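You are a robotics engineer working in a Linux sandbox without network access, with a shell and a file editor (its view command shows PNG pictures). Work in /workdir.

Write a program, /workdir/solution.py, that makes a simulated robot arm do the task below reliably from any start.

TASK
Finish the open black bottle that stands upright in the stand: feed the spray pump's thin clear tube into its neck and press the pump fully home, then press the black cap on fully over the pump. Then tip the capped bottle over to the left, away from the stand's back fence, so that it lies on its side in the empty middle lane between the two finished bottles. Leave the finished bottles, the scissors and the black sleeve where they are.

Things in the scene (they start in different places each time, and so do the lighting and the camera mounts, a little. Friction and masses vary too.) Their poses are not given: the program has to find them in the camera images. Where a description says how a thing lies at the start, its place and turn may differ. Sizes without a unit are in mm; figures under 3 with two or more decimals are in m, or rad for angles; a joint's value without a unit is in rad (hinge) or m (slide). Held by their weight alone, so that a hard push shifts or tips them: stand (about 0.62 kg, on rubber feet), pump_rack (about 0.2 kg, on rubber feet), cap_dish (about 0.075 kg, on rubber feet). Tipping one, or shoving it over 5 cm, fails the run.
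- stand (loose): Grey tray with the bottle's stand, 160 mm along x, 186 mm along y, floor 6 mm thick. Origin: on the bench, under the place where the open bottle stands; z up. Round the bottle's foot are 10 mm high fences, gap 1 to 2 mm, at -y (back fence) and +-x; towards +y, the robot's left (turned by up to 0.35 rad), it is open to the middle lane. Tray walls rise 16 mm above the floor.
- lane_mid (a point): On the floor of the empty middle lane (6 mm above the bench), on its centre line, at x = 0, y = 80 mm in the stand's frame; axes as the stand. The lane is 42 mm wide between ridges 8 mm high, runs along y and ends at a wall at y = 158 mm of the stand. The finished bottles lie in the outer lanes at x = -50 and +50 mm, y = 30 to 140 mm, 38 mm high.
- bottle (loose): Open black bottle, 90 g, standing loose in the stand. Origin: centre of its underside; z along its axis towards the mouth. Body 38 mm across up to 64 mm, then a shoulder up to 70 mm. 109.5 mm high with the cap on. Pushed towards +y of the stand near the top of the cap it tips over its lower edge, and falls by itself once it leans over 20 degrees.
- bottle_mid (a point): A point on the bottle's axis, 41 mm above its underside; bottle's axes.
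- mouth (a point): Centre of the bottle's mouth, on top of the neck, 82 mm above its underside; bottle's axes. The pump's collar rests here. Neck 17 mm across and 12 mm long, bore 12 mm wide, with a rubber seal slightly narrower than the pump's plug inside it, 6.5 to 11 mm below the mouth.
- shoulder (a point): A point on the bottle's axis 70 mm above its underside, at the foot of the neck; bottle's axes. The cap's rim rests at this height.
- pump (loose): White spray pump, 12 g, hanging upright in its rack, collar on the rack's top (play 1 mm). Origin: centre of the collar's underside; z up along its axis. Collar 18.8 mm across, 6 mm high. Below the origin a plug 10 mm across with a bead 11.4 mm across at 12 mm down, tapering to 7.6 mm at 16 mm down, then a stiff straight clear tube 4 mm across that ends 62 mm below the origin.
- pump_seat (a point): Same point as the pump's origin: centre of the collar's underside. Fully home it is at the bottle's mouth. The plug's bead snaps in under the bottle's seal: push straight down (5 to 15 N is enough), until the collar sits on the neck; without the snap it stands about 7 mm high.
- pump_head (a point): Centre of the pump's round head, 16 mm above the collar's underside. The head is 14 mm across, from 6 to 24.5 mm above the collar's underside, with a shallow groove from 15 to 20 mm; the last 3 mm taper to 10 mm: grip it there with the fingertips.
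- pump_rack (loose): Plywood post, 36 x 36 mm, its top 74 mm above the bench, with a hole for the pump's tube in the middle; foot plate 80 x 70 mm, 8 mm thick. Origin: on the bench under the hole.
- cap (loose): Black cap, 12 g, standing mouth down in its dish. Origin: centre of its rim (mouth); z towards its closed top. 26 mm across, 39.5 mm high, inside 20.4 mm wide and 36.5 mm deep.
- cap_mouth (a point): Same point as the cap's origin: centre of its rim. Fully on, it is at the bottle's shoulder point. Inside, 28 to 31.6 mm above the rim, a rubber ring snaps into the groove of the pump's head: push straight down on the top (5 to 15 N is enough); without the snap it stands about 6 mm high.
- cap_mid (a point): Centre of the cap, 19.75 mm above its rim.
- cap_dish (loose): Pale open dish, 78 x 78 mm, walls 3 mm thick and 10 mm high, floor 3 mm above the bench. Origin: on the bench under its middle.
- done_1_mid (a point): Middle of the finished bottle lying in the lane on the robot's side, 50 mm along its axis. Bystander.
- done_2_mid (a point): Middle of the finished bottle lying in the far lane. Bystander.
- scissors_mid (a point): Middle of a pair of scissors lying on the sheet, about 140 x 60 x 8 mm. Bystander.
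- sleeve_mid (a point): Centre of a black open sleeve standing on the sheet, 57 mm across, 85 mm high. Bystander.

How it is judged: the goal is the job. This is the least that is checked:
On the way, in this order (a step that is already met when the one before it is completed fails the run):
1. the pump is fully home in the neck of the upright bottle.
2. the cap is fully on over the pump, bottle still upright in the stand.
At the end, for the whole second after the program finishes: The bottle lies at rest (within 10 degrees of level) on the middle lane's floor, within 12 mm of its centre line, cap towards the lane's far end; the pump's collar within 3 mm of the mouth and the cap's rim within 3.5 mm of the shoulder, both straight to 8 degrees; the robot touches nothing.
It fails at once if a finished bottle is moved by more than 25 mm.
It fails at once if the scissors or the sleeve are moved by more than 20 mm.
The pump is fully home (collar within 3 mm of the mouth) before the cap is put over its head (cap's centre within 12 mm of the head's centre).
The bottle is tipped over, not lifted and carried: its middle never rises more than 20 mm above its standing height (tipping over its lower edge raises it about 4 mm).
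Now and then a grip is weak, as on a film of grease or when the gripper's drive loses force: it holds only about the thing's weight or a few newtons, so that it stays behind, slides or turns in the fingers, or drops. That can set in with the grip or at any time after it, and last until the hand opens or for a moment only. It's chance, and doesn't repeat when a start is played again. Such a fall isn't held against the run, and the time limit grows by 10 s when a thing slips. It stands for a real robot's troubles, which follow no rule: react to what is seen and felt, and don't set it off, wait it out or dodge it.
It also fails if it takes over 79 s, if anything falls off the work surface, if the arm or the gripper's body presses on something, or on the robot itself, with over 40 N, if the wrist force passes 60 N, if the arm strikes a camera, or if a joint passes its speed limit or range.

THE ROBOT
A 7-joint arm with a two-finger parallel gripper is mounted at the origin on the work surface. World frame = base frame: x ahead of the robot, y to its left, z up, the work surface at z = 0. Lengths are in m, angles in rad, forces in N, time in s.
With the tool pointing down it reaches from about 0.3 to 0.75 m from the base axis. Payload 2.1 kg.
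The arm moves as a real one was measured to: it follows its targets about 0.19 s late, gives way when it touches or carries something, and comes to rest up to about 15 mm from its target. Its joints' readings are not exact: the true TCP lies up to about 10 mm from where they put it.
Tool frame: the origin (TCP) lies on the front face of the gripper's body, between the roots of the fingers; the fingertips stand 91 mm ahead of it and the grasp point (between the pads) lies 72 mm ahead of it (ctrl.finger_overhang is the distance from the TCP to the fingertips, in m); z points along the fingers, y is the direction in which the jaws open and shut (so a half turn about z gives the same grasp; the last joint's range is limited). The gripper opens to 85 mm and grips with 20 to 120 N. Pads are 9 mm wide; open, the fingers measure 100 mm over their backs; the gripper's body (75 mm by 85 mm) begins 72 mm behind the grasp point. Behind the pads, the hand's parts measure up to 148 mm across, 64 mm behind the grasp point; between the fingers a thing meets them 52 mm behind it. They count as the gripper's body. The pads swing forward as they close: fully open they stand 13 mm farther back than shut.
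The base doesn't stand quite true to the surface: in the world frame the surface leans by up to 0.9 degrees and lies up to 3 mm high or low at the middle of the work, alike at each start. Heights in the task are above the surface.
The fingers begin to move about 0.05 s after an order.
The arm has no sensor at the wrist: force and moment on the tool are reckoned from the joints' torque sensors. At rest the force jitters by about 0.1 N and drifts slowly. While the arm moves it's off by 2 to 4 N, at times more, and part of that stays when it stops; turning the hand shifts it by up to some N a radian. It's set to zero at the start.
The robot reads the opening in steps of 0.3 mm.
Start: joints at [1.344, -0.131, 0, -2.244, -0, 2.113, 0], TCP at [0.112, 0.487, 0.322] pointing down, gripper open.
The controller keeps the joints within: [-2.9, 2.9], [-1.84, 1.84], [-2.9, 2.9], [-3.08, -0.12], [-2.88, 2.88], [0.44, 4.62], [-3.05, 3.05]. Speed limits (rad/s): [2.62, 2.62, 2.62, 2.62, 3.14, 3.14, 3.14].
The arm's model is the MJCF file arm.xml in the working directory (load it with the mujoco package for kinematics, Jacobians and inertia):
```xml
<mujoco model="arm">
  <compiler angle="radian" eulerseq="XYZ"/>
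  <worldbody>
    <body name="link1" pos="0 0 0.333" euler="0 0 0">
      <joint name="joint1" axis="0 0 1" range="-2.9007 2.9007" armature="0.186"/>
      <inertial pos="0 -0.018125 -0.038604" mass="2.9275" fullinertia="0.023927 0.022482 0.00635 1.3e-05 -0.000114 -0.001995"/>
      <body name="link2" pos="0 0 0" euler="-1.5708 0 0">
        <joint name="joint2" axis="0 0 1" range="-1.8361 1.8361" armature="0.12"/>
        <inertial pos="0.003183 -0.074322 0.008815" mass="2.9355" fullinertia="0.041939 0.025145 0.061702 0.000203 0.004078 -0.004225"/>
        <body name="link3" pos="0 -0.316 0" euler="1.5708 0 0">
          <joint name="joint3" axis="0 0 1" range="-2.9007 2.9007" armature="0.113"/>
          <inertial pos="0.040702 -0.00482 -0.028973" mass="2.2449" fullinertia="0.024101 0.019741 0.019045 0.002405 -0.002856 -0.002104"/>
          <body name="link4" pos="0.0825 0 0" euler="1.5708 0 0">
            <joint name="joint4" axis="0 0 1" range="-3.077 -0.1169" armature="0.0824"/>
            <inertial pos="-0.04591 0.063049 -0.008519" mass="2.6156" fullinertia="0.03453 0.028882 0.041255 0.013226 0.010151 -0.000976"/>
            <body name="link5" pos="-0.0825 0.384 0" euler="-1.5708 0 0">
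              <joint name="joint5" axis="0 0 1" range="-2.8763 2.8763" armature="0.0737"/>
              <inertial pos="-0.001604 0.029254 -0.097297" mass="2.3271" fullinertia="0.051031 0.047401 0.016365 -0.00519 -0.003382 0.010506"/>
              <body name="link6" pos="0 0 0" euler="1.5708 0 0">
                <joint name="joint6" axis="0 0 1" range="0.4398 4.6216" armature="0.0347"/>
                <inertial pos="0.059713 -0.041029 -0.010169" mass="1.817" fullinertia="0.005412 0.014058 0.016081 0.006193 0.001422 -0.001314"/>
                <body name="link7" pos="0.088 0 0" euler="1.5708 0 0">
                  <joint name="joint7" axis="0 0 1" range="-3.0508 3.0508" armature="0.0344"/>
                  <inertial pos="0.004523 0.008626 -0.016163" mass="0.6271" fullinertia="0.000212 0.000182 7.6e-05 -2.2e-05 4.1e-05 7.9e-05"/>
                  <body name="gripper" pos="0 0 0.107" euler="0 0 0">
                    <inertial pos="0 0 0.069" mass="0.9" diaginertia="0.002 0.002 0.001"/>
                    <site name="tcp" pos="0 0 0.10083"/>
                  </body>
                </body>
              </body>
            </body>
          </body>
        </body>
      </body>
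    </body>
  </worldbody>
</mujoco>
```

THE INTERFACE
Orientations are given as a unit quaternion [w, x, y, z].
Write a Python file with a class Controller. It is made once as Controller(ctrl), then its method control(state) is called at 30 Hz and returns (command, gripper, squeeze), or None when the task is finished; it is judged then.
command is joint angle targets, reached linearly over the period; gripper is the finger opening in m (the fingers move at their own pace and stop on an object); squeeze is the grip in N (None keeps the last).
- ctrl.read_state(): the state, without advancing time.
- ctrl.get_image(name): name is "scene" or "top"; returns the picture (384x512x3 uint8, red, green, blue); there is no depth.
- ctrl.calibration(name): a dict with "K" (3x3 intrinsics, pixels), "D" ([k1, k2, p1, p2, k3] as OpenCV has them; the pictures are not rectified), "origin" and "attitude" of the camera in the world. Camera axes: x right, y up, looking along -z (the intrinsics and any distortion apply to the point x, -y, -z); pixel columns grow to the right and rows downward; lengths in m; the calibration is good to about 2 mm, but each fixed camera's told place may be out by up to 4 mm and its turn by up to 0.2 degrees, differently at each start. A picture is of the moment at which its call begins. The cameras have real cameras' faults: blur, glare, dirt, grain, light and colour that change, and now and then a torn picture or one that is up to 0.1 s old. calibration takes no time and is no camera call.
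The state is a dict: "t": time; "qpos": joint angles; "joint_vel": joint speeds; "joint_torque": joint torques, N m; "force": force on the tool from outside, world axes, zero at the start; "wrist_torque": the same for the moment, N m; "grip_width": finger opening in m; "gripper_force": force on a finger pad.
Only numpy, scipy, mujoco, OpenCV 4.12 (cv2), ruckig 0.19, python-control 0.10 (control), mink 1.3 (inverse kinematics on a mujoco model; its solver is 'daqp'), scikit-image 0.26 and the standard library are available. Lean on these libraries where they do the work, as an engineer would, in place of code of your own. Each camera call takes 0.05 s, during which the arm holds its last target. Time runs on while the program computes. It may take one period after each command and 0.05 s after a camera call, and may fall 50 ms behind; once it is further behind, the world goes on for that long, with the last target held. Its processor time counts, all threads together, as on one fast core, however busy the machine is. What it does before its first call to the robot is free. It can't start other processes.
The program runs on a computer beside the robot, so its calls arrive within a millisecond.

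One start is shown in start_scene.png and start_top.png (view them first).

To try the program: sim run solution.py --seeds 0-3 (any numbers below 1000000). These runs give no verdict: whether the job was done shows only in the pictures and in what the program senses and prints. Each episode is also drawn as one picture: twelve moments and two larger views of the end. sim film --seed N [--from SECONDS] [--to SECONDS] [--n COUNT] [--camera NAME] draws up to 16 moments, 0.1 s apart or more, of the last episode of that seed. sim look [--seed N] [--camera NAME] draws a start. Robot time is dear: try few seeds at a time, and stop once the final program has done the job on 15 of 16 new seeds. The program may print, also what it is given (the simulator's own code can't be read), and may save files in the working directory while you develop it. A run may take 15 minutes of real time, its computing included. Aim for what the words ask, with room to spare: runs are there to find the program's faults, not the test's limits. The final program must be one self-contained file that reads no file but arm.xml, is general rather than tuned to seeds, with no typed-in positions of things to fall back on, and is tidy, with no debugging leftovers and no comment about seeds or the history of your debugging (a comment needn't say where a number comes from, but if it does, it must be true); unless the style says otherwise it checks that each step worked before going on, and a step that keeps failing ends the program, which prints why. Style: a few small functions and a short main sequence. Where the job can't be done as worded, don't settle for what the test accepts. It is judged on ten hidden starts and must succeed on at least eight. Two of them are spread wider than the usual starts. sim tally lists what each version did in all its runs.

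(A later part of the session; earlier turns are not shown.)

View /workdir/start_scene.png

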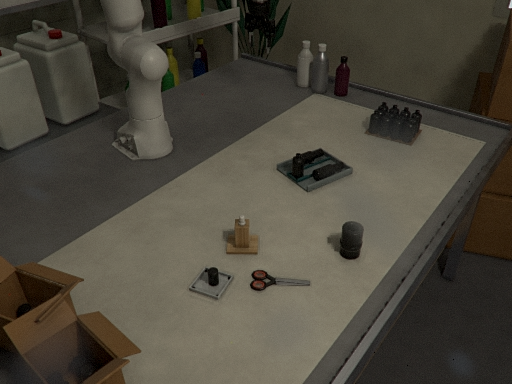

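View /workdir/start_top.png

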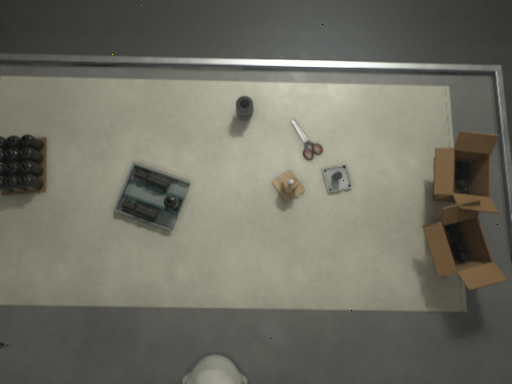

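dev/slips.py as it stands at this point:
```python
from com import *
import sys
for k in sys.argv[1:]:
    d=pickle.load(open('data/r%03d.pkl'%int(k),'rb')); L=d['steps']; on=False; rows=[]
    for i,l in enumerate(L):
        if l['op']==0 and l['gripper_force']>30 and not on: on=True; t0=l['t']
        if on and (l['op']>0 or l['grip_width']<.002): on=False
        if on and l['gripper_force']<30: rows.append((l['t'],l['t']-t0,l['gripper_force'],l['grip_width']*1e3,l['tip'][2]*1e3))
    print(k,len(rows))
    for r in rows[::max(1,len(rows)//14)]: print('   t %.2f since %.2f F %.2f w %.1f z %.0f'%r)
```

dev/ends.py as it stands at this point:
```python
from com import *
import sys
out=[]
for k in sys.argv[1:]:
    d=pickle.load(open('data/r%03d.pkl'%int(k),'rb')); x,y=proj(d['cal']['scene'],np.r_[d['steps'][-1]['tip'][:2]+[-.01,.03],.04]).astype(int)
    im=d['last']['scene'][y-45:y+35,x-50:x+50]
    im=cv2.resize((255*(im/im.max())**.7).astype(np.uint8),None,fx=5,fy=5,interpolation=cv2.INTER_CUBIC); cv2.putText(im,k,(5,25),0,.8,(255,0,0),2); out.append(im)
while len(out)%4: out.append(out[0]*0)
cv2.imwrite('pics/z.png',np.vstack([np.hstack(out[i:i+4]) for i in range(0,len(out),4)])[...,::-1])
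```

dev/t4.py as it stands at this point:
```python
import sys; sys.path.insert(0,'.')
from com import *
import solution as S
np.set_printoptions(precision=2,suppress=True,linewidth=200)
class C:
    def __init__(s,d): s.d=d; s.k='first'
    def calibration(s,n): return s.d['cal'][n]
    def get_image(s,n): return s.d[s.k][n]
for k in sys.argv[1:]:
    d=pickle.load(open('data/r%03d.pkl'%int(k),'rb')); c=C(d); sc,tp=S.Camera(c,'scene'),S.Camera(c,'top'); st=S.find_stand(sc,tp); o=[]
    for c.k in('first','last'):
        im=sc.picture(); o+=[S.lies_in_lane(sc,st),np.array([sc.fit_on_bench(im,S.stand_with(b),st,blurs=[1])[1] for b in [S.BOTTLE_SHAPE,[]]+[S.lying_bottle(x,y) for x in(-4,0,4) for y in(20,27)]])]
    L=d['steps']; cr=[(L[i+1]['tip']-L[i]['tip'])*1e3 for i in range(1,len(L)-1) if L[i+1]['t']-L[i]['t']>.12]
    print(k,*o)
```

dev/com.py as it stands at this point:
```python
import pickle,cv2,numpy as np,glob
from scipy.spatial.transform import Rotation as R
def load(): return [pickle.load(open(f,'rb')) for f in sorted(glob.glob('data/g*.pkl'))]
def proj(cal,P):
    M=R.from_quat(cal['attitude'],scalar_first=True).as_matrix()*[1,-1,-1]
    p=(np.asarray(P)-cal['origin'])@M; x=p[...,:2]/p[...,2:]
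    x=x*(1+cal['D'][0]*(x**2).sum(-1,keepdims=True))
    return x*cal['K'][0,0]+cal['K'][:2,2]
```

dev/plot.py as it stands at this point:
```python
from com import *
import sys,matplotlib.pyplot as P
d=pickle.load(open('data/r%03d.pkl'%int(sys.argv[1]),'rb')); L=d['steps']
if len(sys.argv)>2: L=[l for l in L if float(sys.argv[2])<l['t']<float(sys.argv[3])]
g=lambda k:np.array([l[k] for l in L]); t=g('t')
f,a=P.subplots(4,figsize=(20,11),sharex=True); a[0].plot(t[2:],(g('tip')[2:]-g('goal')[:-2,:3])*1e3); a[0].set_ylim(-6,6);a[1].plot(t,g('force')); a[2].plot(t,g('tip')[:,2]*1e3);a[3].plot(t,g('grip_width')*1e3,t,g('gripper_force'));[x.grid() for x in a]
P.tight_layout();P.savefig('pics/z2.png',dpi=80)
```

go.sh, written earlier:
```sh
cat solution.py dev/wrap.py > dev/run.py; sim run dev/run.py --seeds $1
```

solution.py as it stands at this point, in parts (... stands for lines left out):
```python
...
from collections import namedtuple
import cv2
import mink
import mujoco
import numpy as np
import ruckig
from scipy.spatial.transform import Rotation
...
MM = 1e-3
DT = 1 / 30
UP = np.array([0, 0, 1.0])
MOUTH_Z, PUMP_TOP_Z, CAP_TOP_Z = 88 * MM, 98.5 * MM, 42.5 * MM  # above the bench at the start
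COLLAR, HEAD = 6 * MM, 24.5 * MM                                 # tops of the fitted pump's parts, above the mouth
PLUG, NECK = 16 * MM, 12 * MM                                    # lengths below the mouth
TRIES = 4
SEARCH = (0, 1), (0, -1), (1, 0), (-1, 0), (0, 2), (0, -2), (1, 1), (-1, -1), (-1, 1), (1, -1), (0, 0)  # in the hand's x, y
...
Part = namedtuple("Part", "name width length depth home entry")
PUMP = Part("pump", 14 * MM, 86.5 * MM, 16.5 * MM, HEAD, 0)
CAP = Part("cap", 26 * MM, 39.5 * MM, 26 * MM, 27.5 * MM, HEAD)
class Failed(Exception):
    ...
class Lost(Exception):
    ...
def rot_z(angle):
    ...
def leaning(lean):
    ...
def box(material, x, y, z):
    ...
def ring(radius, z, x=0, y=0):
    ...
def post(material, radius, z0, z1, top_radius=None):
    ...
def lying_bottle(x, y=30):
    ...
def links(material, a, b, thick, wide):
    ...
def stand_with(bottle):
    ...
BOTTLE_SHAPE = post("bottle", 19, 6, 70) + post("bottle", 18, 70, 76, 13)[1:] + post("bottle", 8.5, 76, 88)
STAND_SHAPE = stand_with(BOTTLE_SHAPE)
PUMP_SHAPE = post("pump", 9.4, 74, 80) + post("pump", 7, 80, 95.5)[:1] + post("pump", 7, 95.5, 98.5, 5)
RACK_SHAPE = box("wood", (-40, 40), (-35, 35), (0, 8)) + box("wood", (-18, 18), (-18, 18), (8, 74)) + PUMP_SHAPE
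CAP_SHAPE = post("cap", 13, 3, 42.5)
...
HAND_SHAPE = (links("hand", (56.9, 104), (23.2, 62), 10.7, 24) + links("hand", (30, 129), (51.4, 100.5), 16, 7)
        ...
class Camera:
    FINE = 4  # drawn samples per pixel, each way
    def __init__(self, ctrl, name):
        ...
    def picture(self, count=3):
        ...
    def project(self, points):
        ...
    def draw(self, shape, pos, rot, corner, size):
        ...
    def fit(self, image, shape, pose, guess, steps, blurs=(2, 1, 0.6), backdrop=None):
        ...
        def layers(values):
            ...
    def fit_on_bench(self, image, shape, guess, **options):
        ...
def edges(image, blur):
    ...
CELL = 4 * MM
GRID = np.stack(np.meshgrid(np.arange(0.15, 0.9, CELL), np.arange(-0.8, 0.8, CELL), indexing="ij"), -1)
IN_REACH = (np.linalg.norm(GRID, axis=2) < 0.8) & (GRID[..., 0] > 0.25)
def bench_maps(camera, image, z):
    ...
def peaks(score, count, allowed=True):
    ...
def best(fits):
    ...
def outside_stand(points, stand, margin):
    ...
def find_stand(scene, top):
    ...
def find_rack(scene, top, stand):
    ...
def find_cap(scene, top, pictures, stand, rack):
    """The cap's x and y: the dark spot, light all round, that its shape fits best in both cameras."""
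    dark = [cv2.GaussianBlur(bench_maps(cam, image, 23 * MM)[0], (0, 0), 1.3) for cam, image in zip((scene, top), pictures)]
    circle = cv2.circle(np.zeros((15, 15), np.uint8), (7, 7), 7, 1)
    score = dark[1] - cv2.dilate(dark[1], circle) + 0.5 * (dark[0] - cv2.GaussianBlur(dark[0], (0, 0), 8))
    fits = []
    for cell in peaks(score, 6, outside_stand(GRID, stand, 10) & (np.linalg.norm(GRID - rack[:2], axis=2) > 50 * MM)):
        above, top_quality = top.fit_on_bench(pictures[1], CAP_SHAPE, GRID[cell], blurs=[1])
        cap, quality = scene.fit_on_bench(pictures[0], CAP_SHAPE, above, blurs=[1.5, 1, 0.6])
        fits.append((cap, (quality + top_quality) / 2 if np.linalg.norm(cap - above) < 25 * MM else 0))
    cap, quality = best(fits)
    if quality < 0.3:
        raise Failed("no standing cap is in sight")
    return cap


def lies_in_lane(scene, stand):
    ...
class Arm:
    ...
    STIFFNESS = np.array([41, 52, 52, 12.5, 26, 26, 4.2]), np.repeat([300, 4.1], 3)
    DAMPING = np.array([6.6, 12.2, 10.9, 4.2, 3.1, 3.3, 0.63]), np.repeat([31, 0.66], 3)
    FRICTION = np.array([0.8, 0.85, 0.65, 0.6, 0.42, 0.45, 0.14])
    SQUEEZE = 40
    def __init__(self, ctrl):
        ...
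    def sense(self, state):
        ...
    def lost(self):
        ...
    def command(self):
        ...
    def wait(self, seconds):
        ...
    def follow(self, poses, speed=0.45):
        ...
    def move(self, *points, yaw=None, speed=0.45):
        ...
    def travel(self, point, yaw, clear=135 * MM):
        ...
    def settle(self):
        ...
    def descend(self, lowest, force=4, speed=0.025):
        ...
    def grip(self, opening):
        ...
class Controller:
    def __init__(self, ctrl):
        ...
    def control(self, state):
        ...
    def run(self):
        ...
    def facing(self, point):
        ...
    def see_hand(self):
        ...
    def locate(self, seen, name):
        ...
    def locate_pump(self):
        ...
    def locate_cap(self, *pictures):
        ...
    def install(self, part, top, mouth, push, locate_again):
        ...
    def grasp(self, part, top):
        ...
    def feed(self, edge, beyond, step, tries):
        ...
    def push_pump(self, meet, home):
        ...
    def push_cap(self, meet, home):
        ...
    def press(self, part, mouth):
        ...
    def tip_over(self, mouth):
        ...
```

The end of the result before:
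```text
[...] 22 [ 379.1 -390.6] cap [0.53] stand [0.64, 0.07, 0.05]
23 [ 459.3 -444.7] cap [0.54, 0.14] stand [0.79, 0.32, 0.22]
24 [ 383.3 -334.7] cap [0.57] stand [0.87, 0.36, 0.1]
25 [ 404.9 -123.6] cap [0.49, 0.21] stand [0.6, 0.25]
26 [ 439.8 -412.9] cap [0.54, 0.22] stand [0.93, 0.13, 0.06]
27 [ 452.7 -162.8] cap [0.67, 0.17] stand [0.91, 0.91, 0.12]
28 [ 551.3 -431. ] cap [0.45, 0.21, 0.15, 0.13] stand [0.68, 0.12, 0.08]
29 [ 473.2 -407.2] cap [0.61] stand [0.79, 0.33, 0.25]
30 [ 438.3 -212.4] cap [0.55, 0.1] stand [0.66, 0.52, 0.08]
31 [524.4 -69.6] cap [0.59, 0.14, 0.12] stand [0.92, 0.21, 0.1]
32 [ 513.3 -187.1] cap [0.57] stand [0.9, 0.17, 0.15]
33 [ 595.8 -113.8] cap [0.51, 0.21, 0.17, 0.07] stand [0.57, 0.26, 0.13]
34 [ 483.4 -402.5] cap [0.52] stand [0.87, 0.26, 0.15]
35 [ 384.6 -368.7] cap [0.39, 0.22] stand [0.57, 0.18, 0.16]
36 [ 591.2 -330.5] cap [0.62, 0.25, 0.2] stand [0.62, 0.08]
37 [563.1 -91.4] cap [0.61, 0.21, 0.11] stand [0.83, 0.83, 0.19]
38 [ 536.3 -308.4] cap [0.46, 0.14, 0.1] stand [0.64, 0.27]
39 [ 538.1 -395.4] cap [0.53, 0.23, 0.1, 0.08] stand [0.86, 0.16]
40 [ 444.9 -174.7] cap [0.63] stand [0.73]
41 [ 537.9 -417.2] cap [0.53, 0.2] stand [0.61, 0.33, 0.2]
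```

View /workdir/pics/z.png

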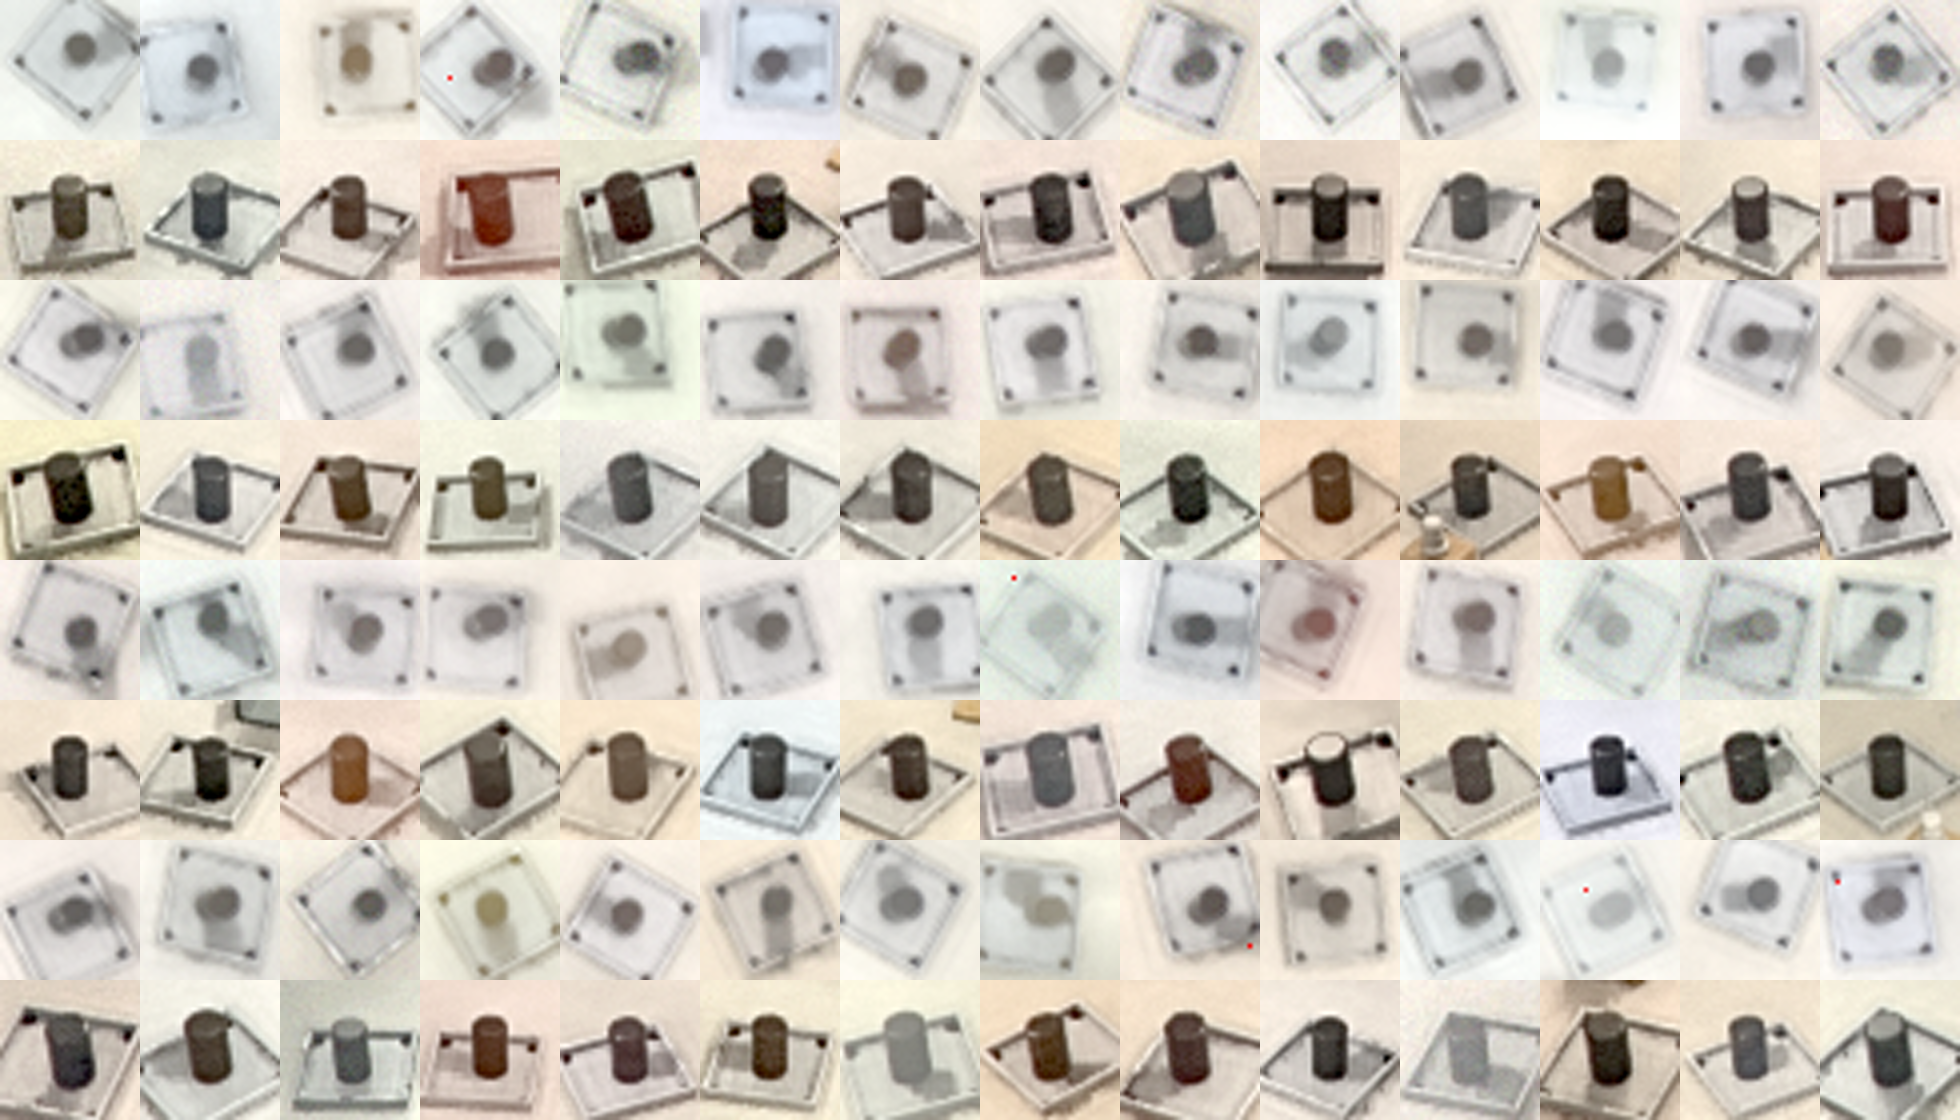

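```bash
cd /workdir; sed -i 's/    if quality < 0.3:/    if quality < 0.27:/' solution.py; sh dev/go.sh 200-207 > data/out.txt; grep -v 'fit 14\|grasp\|install\|locate\|drawn\|printed\| -> None\| 5 -> ' data/out.txt | sed 's/| tip//' | cut -c1-110; grep 'fit 14' data/out.txt | awk '{printf "%s ",$NF}'; python dev/slips.py $(seq 13 20); python dev/ends.py $(seq 13 20)
```

View /workdir/pics/z.png

```text
seed 200: ran (53.03 s, 0.93 s of it while the program computed)
  peaks (forces smoothed over 0.04 s; joint_speed as a share of its limit): {'wrist_N': 20.69, 'joint_speed': 
      7.0 descend 29.5 -> 47.7  [621.4 -96.7  48.1] w 0.0
     12.7 descend 86.2 -> 93.1  [631.9  11.3  93.2] w -0.0
     18.6 descend 96.6 -> 104.4  [ 593.2 -327.2  104.7] w 0.0
     26.7 descend 113.1 3 30.0 -> 115.6  [631.6  11.  116.4] w 11.0
     29.7 descend 99.1 17 -> 99.6  [629.1  14.1 100.7] w 11.0
     32.7 press pump [629.8  13.6  93.1] -> 0.1  [629.8  13.7 117.8] w -0.0
     42.6 descend 92.6 17 -> 94.6  [629.3  13.6  95.3] w 23.9
     45.7 press cap [629.8  13.6  93.1] -> 0.1  [629.9  13.7 120.8] w -0.0
    Done: the finished bottle lies in the middle lane.
    log 13  51.2
seed 201: ran (58.96 s, 1.46 s of it while the program computed)
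  peaks (forces smoothed over 0.04 s; joint_speed as a share of its limit): {'wrist_N': 20.18, 'joint_speed': 
      7.6 descend 29.5 -> 48.0  [ 572.8 -130.1   48.3] w 0.0
     13.4 descend 86.5 -> 93.6  [559.7 121.8  93.7] w -0.0
     19.5 descend 97.1 -> 105.3  [ 493.8 -383.8  105.6] w 0.0
     28.1 descend 113.6 3 30.0 -> 115.2  [559.7 121.9 115.1] w 15.4
     31.4 descend 99.6 17 -> 99.7  [556.6 124.2 100.7] w 10.7
     34.3 press pump [557.8 123.8  93.6] -> 0.1  [557.8 124.  118.3] w 0.0
     43.6 descend 109.1 3 -> 111.6  [558.4 123.5 111.6] w 23.9
     48.4 descend 93.1 17 -> 95.2  [556.9 124.   95.8] w 23.9
     51.5 press cap [557.8 123.8  93.6] -> 0.1  [557.8 123.9 121.3] w -0.0
    Done: the finished bottle lies in the middle lane.
    log 15  57.1
seed 202: ran (65.65 s, 2.0 s of it while the program computed)
  peaks (forces smoothed over 0.04 s; joint_speed as a share of its limit): {'wrist_N': 12.27, 'joint_speed': 
      8.4 descend 29.5 -> 48.6  [ 591.8 -393.8   48.9] w 0.0
     14.5 descend 87.1 -> 93.7  [527.   44.6  94. ] w -0.0
     20.1 descend 97.2 -> 105.6  [ 422.8 -304.4  105.8] w 0.0
     29.3 descend 99.7 17 -> 100.6  [525.6  46.2 101.1] w 11.0
     32.3 press pump [526.3  45.6  93.7] -> 0.2  [526.5  45.8 118.5] w 0.0
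     42.4 descend 109.2 3 -> 114.1  [526.6  45.5 113.7] w 23.9
     47.2 descend 93.2 17 -> 96.2  [526.4  46.4  96.8] w 23.9
     50.4 press cap [526.3  45.6  93.7] -> 0.2  [526.2  45.7 121.6] w -0.0
    Stopped: the bottle does not lie in the middle lane
    log 16  64.2
seed 203: ran (52.77 s, 1.4 s of it while the program computed)
  peaks (forces smoothed over 0.04 s; joint_speed as a share of its limit): {'wrist_N': 20.39, 'joint_speed': 
      7.5 descend 29.5 -> 48.0  [ 578.3 -106.1   48.2] w 0.0
     13.2 descend 86.5 -> 93.4  [577.7  33.8  93.6] w -0.0
     18.6 descend 96.9 -> 104.2  [ 566.5 -232.7  104.5] w 0.0
     26.5 descend 113.4 3 30.0 -> 120.7  [577.3  33.2 121.2] w 10.2
     29.3 descend 99.4 17 -> 104.5  [574.7  36.4 105.7] w 10.2
     32.3 press pump [575.7  35.9  93.4] -> 0.1  [575.9  35.9 118.1] w 0.0
     42.3 descend 92.9 17 -> 94.8  [574.4  35.9  95.4] w 23.9
     45.5 press cap [575.7  35.9  93.4] -> 0.2  [575.8  36.  121.2] w -0.0
    Done: the finished bottle lies in the middle lane.
    log 14  51.0
seed 204: ran (56.53 s, 1.57 s of it while the program computed)
  peaks (forces smoothed over 0.04 s; joint_speed as a share of its limit): {'wrist_N': 17.41, 'joint_speed': 
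      8.4 descend 29.5 -> 48.9  [ 539.  -396.8   49.2] w 0.0
     14.5 descend 87.4 -> 94.1  [481.  -21.1  94.4] w -0.0
     20.0 descend 97.6 -> 104.7  [ 521.  -247.7  105. ] w 0.0
     28.6 descend 100.1 17 -> 101.4  [479.8 -20.2 102.2] w 11.0
     31.6 press pump [480.3 -20.9  94.1] -> 0.2  [480.7 -20.8 118.9] w 0.0
     41.3 descend 109.6 3 -> 114.3  [480.1 -21.3 113.9] w 23.9
     46.2 descend 93.6 17 -> 96.6  [478.9 -20.1  97.4] w 23.9
     49.4 press cap [480.3 -20.9  94.1] -> 0.2  [480.5 -20.8 122. ] w -0.0
    Done: the finished bottle lies in the middle lane.
    log 18  54.9
seed 205: ran (54.69 s, 1.16 s of it while the program computed)
  peaks (forces smoothed over 0.04 s; joint_speed as a share of its limit): {'wrist_N': 8.57, 'joint_speed': 0
      7.8 descend 29.5 -> 47.7  [ 667.7 -226.7   48. ] w -0.0
     13.6 descend 86.2 -> 92.7  [699.9  -7.9  92.9] w -0.0
     19.2 descend 96.2 -> 105.6  [ 490.9 -438.2  105.8] w 0.0
     26.0 descend 140.7 3 30.0 -> 159.4  [699.8  -7.5 159.7] w 11.0
     28.1 descend 140.7 3 30.0 -> 160.8  [696.4  -3.4 161.5] w 11.0
     32.0 descend 112.7 3 30.0 -> 114.9  [701.1 -10.3 115.3] w 11.0
     33.8 descend 112.7 3 30.0 -> 114.6  [699.6  -8.6 115. ] w 11.0
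     35.8 descend 112.7 3 30.0 -> 115.0  [702.  -12.4 115.4] w 11.0
     37.7 descend 112.7 3 30.0 -> 114.8  [702.7  -9.2 115.2] w 11.0
     39.6 descend 112.7 3 30.0 -> 115.0  [699.  -12.1 115.3] w 11.0
    Stopped: the pump does not stand where it should
    log 17  53.3
seed 206: ran (56.03 s, 1.29 s of it while the program computed)
  peaks (forces smoothed over 0.04 s; joint_speed as a share of its limit): {'wrist_N': 18.64, 'joint_speed': 
      7.7 descend 29.5 -> 48.8  [ 498.8 -271.9   49.2] w 0.0
     13.6 descend 87.3 -> 92.9  [646.6  18.5  93.1] w -0.0
     18.9 descend 96.4 -> 104.6  [498.2 -87.1 104.8] w -0.0
     28.1 descend 98.9 17 -> 99.9  [644.5  20.7 100.6] w 11.0
     31.1 press pump [644.8  20.5  92.9] -> 0.2  [645.   20.6 117.7] w 0.0
     40.7 descend 108.4 3 -> 111.0  [645.1  20.3 111.5] w 24.2
     45.5 descend 92.4 17 -> 94.5  [644.4  21.   95.2] w 24.2
     48.6 press cap [644.8  20.5  92.9] -> 0.2  [644.9  20.4 120.7] w -0.0
    Done: the finished bottle lies in the middle lane.
    log 19  54.2
seed 207: ran (56.23 s, 1.56 s of it while the program computed)
  peaks (forces smoothed over 0.04 s; joint_speed as a share of its limit): {'wrist_N': 21.89, 'joint_speed': 
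      7.9 descend 29.5 -> 48.2  [ 541.4 -124.6   48.4] w 0.0
     13.6 descend 86.7 -> 94.5  [447.3  34.7  94.7] w 0.0
     19.3 descend 98.0 -> 105.7  [ 440.2 -380.7  106. ] w 0.0
     28.9 descend 100.5 17 -> 101.0  [446.5  34.2 101.7] w 11.0
     31.9 press pump [447.5  33.4  94.5] -> 0.1  [447.7  33.7 119.2] w 0.0
     40.7 descend 110.0 3 -> 112.4  [447.4  33.5 112.7] w 23.9
     45.8 descend 94.0 17 -> 95.8  [445.8  33.9  96.3] w 23.9
     49.0 press cap [447.5  33.4  94.5] -> 0.1  [447.7  33.6 122.2] w -0.0
    Done: the finished bottle lies in the middle lane.
    log 20  54.6
8 run
0.47 0.62 0.50 0.62 0.72 0.62 0.49 0.65 0.73 0.72 0.56 0.65 0.51 0.76 0.61 0.63 0.63 0.54 0.54 0.60 0.58 0.53 0.53 0.81 0.58 13 0
14 100
   t 21.33 since 0.77 F 8.77 w 12.9 z 155
   t 21.57 since 1.00 F 1.73 w 13.8 z 183
   t 21.80 since 1.23 F 1.73 w 13.8 z 188
   t 22.03 since 1.47 F 1.74 w 13.8 z 188
   t 22.27 since 1.70 F 1.74 w 13.8 z 190
   t 22.50 since 1.93 F 1.74 w 13.8 z 189
   t 22.73 since 2.17 F 1.74 w 13.8 z 189
   t 22.97 since 2.40 F 1.74 w 13.8 z 190
   t 23.20 since 2.63 F 1.74 w 13.8 z 187
   t 23.43 since 2.87 F 1.74 w 13.8 z 175
   t 23.67 since 3.10 F 1.74 w 13.8 z 176
   t 23.90 since 3.33 F 1.74 w 13.8 z 174
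   t 24.13 since 3.57 F 1.74 w 13.8 z 165
   t 24.37 since 3.80 F 1.74 w 13.8 z 159
   t 24.60 since 4.03 F 1.19 w 13.8 z 154
15 197
   t 23.48 since 2.07 F 8.85 w 12.9 z 190
   t 23.95 since 2.53 F 1.48 w 13.8 z 189
   t 24.42 since 3.00 F 1.49 w 13.8 z 190
   t 24.88 since 3.47 F 1.49 w 13.8 z 175
   t 25.35 since 3.93 F 1.49 w 13.8 z 168
   t 25.82 since 4.40 F 2.41 w 13.8 z 155
   t 26.28 since 4.87 F 1.50 w 13.8 z 141
   t 26.75 since 5.33 F 1.49 w 13.8 z 126
   t 27.22 since 5.80 F 1.46 w 13.8 z 121
   t 27.68 since 6.27 F 4.35 w 14.0 z 115
   t 28.15 since 6.73 F 1.31 w 15.4 z 115
   t 28.62 since 7.20 F 1.34 w 13.5 z 123
   t 29.08 since 7.67 F 1.63 w 13.5 z 121
   t 29.55 since 8.13 F 1.34 w 13.8 z 112
   t 30.02 since 8.60 F 2.12 w 14.6 z 105
16 0
17 0
18 0
19 0
20 0
```

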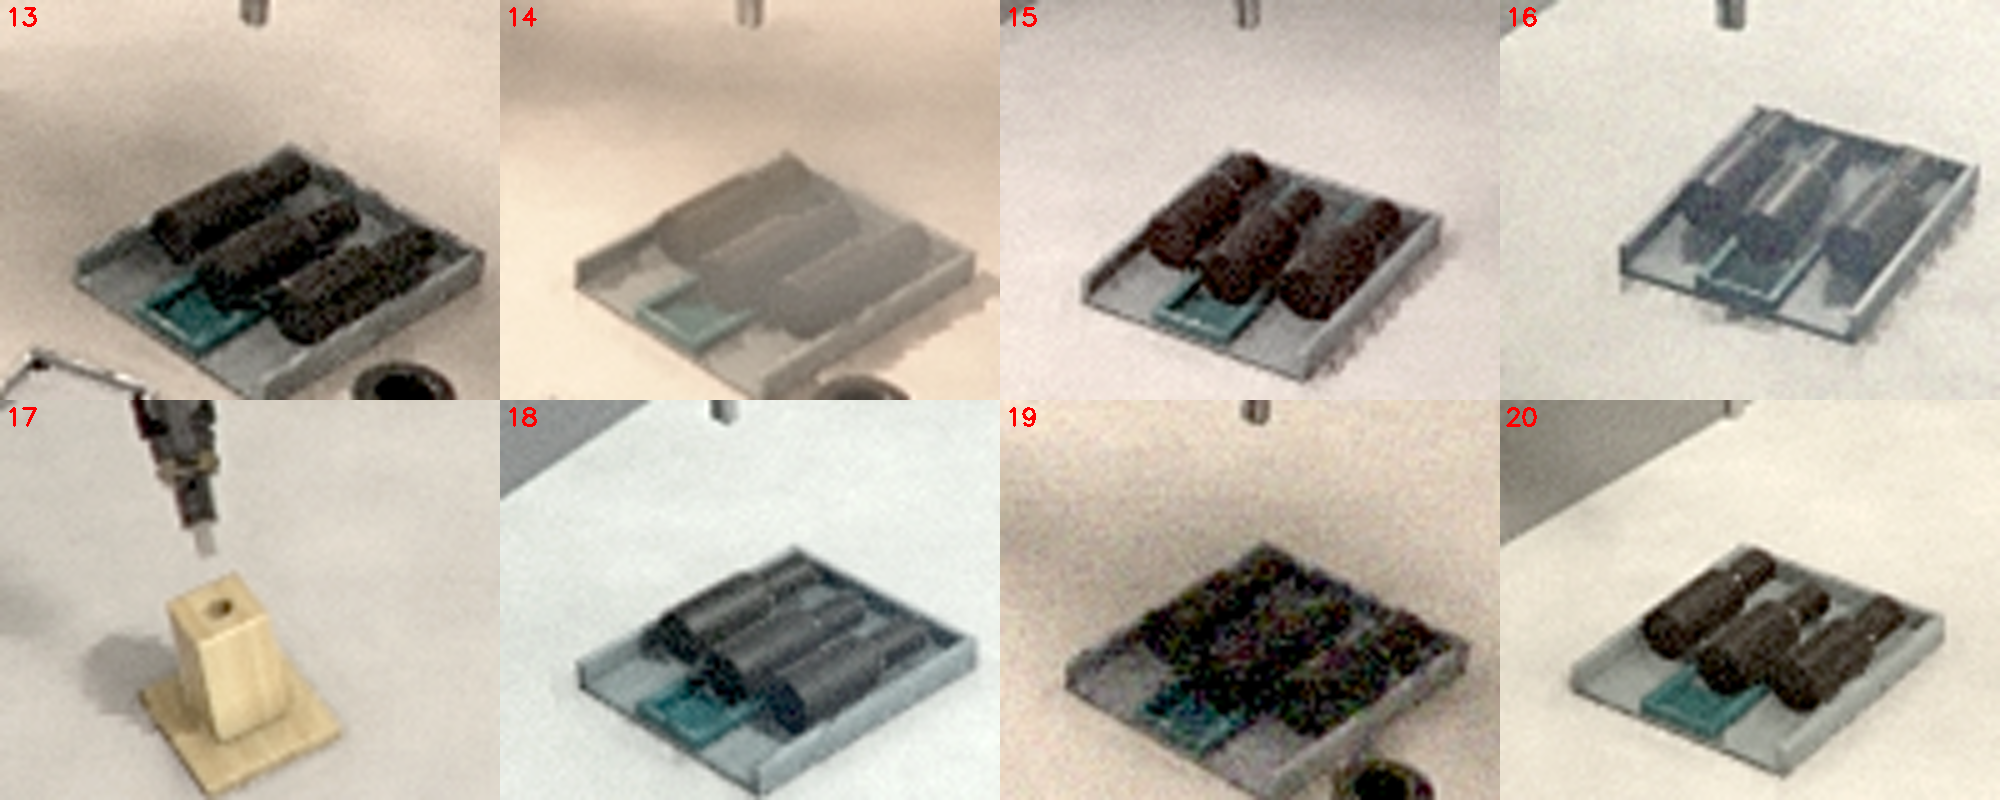

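```bash
cd /workdir; sed -n '/seed 205: ran/,/seed 206/p' data/out.txt | cut -c1-150; python dev/t4.py 16 14 19; cat > dev/t7.py <<'E'
import sys; sys.path.insert(0,'.')
from com import *
import solution as S
class C:
    def __init__(s,d): s.d=d; s.k='first'
    def calibration(s,n): return s.d['cal'][n]
    def get_image(s,n): return s.d[s.k][n]
d=pickle.load(open('data/r017.pkl','rb')); c=C(d); sc,tp=S.Camera(c,'scene'),S.Camera(c,'top'); st=S.find_stand(sc,tp)
px=sc.project(np.vstack([q[2] for q in S.STAND_SHAPE])@S.rot_z(st[2]).T+np.r_[st[:2],0]); lo=px.min(0).astype(int)-[8,25]; o=[]
for im in(d['first']['scene'],d['fits'][1][1],d['last']['scene']):
    im=im[lo[1]:lo[1]+90,lo[0]:lo[0]+100]; im=cv2.resize((255*(im/im.max())**.6).astype(np.uint8),None,fx=7,fy=7,interpolation=cv2.INTER_CUBIC); o.append(im)
for q in px: cv2.circle(o[1],tuple(((q-lo+.5)*7-.5).round().astype(int).tolist()),1,(255,0,0),-1)
cv2.imwrite('pics/z.png',np.hstack(o)[...,::-1])
E
python dev/t7.py; python dev/plot.py 17 19 46
```

View /workdir/pics/z.png

View /workdir/pics/z2.png

```text
seed 205: ran (54.69 s, 1.16 s of it while the program computed)
  peaks (forces smoothed over 0.04 s; joint_speed as a share of its limit): {'wrist_N': 8.57, 'joint_speed': 0.65}
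  printed:
      5.0   fit 14 [-1.1 -6. ] 0.63
      7.8 descend 29.5 -> 47.7 | tip [ 667.7 -226.7   48. ] w -0.0
      7.8 locate [ 661.1 -219.6   42.5] cap -> [ 670.7 -231.2   47.7] | tip [ 667.7 -226.7   48. ] w -0.0
     10.8   fit 14 [-3.2 -5.5] 0.63
     13.6 descend 86.2 -> 92.7 | tip [699.9  -7.9  92.9] w -0.0
     13.6 locate [688.4   5.6  88. ] bottle's mouth -> [698.9  -6.9  92.7] | tip [699.9  -7.9  92.9] w -0.0
     16.6   fit 14 [ 2.2 -6.2] 0.54
     19.2 descend 96.2 -> 105.6 | tip [ 490.9 -438.2  105.8] w 0.0
     19.2 locate [ 480.8 -427.5   98.5] pump -> [ 492.7 -440.3  105.6] | tip [ 490.9 -438.2  105.8] w 0.0
     21.3 grasp pump [ 492.7 -440.3  105.6] -> None | tip [ 492.5 -439.8   89.2] w 11.0
     26.0 descend 140.7 3 30.0 -> 159.4 | tip [699.8  -7.5 159.7] w 11.0
     28.1 descend 140.7 3 30.0 -> 160.8 | tip [696.4  -3.4 161.5] w 11.0
     30.3 descend 140.7 3 30.0 -> None | tip [700.5  -9.8 140.5] w 11.0
     31.1 descend 121.7 -> None | tip [700.7 -10.1 121.5] w 11.0
     32.0 descend 112.7 3 30.0 -> 114.9 | tip [701.1 -10.3 115.3] w 11.0
     33.8 descend 112.7 3 30.0 -> 114.6 | tip [699.6  -8.6 115. ] w 11.0
     35.8 descend 112.7 3 30.0 -> 115.0 | tip [702.  -12.4 115.4] w 11.0
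     37.7 descend 112.7 3 30.0 -> 114.8 | tip [702.7  -9.2 115.2] w 11.0
     39.6 descend 112.7 3 30.0 -> 115.0 | tip [699.  -12.1 115.3] w 11.0
     40.8 push_pump 162.7 100.7 -> None | tip [698.3  -5.3 119. ] w 11.0
     43.3 descend 112.2 5 -> None | tip [698.   -6.4 111.4] w 0.0
     43.3 press pump [698.5  -6.   92.7] -> None | tip [698.   -6.4 111.4] w 0.0
     46.4   fit 14 [ 2.2 -6.2] 0.54
     48.9 descend 98.6 -> None | tip [ 492.7 -439.4   98.2] w 0.0
     50.7 descend 98.6 -> None | tip [ 499.7 -445.9   98.6] w 0.0
     52.7 descend 98.6 -> None | tip [ 484.4 -434.6   98.1] w 0.0
    Stopped: the pump does not stand where it should
    log 17  53.3
seed 206: ran (56.03 s, 1.29 s of it while the program computed)
16 False [0.71 0.65 0.61 0.6  0.59 0.58 0.57 0.56] False [0.67 0.7  0.69 0.69 0.69 0.68 0.69 0.68]
14 False [0.42 0.4  0.37 0.37 0.37 0.36 0.36 0.36] True [0.38 0.39 0.42 0.42 0.42 0.42 0.43 0.42]
19 False [0.57 0.5  0.43 0.43 0.41 0.41 0.4  0.39] True [0.47 0.47 0.5  0.5  0.51 0.51 0.52 0.51]
```

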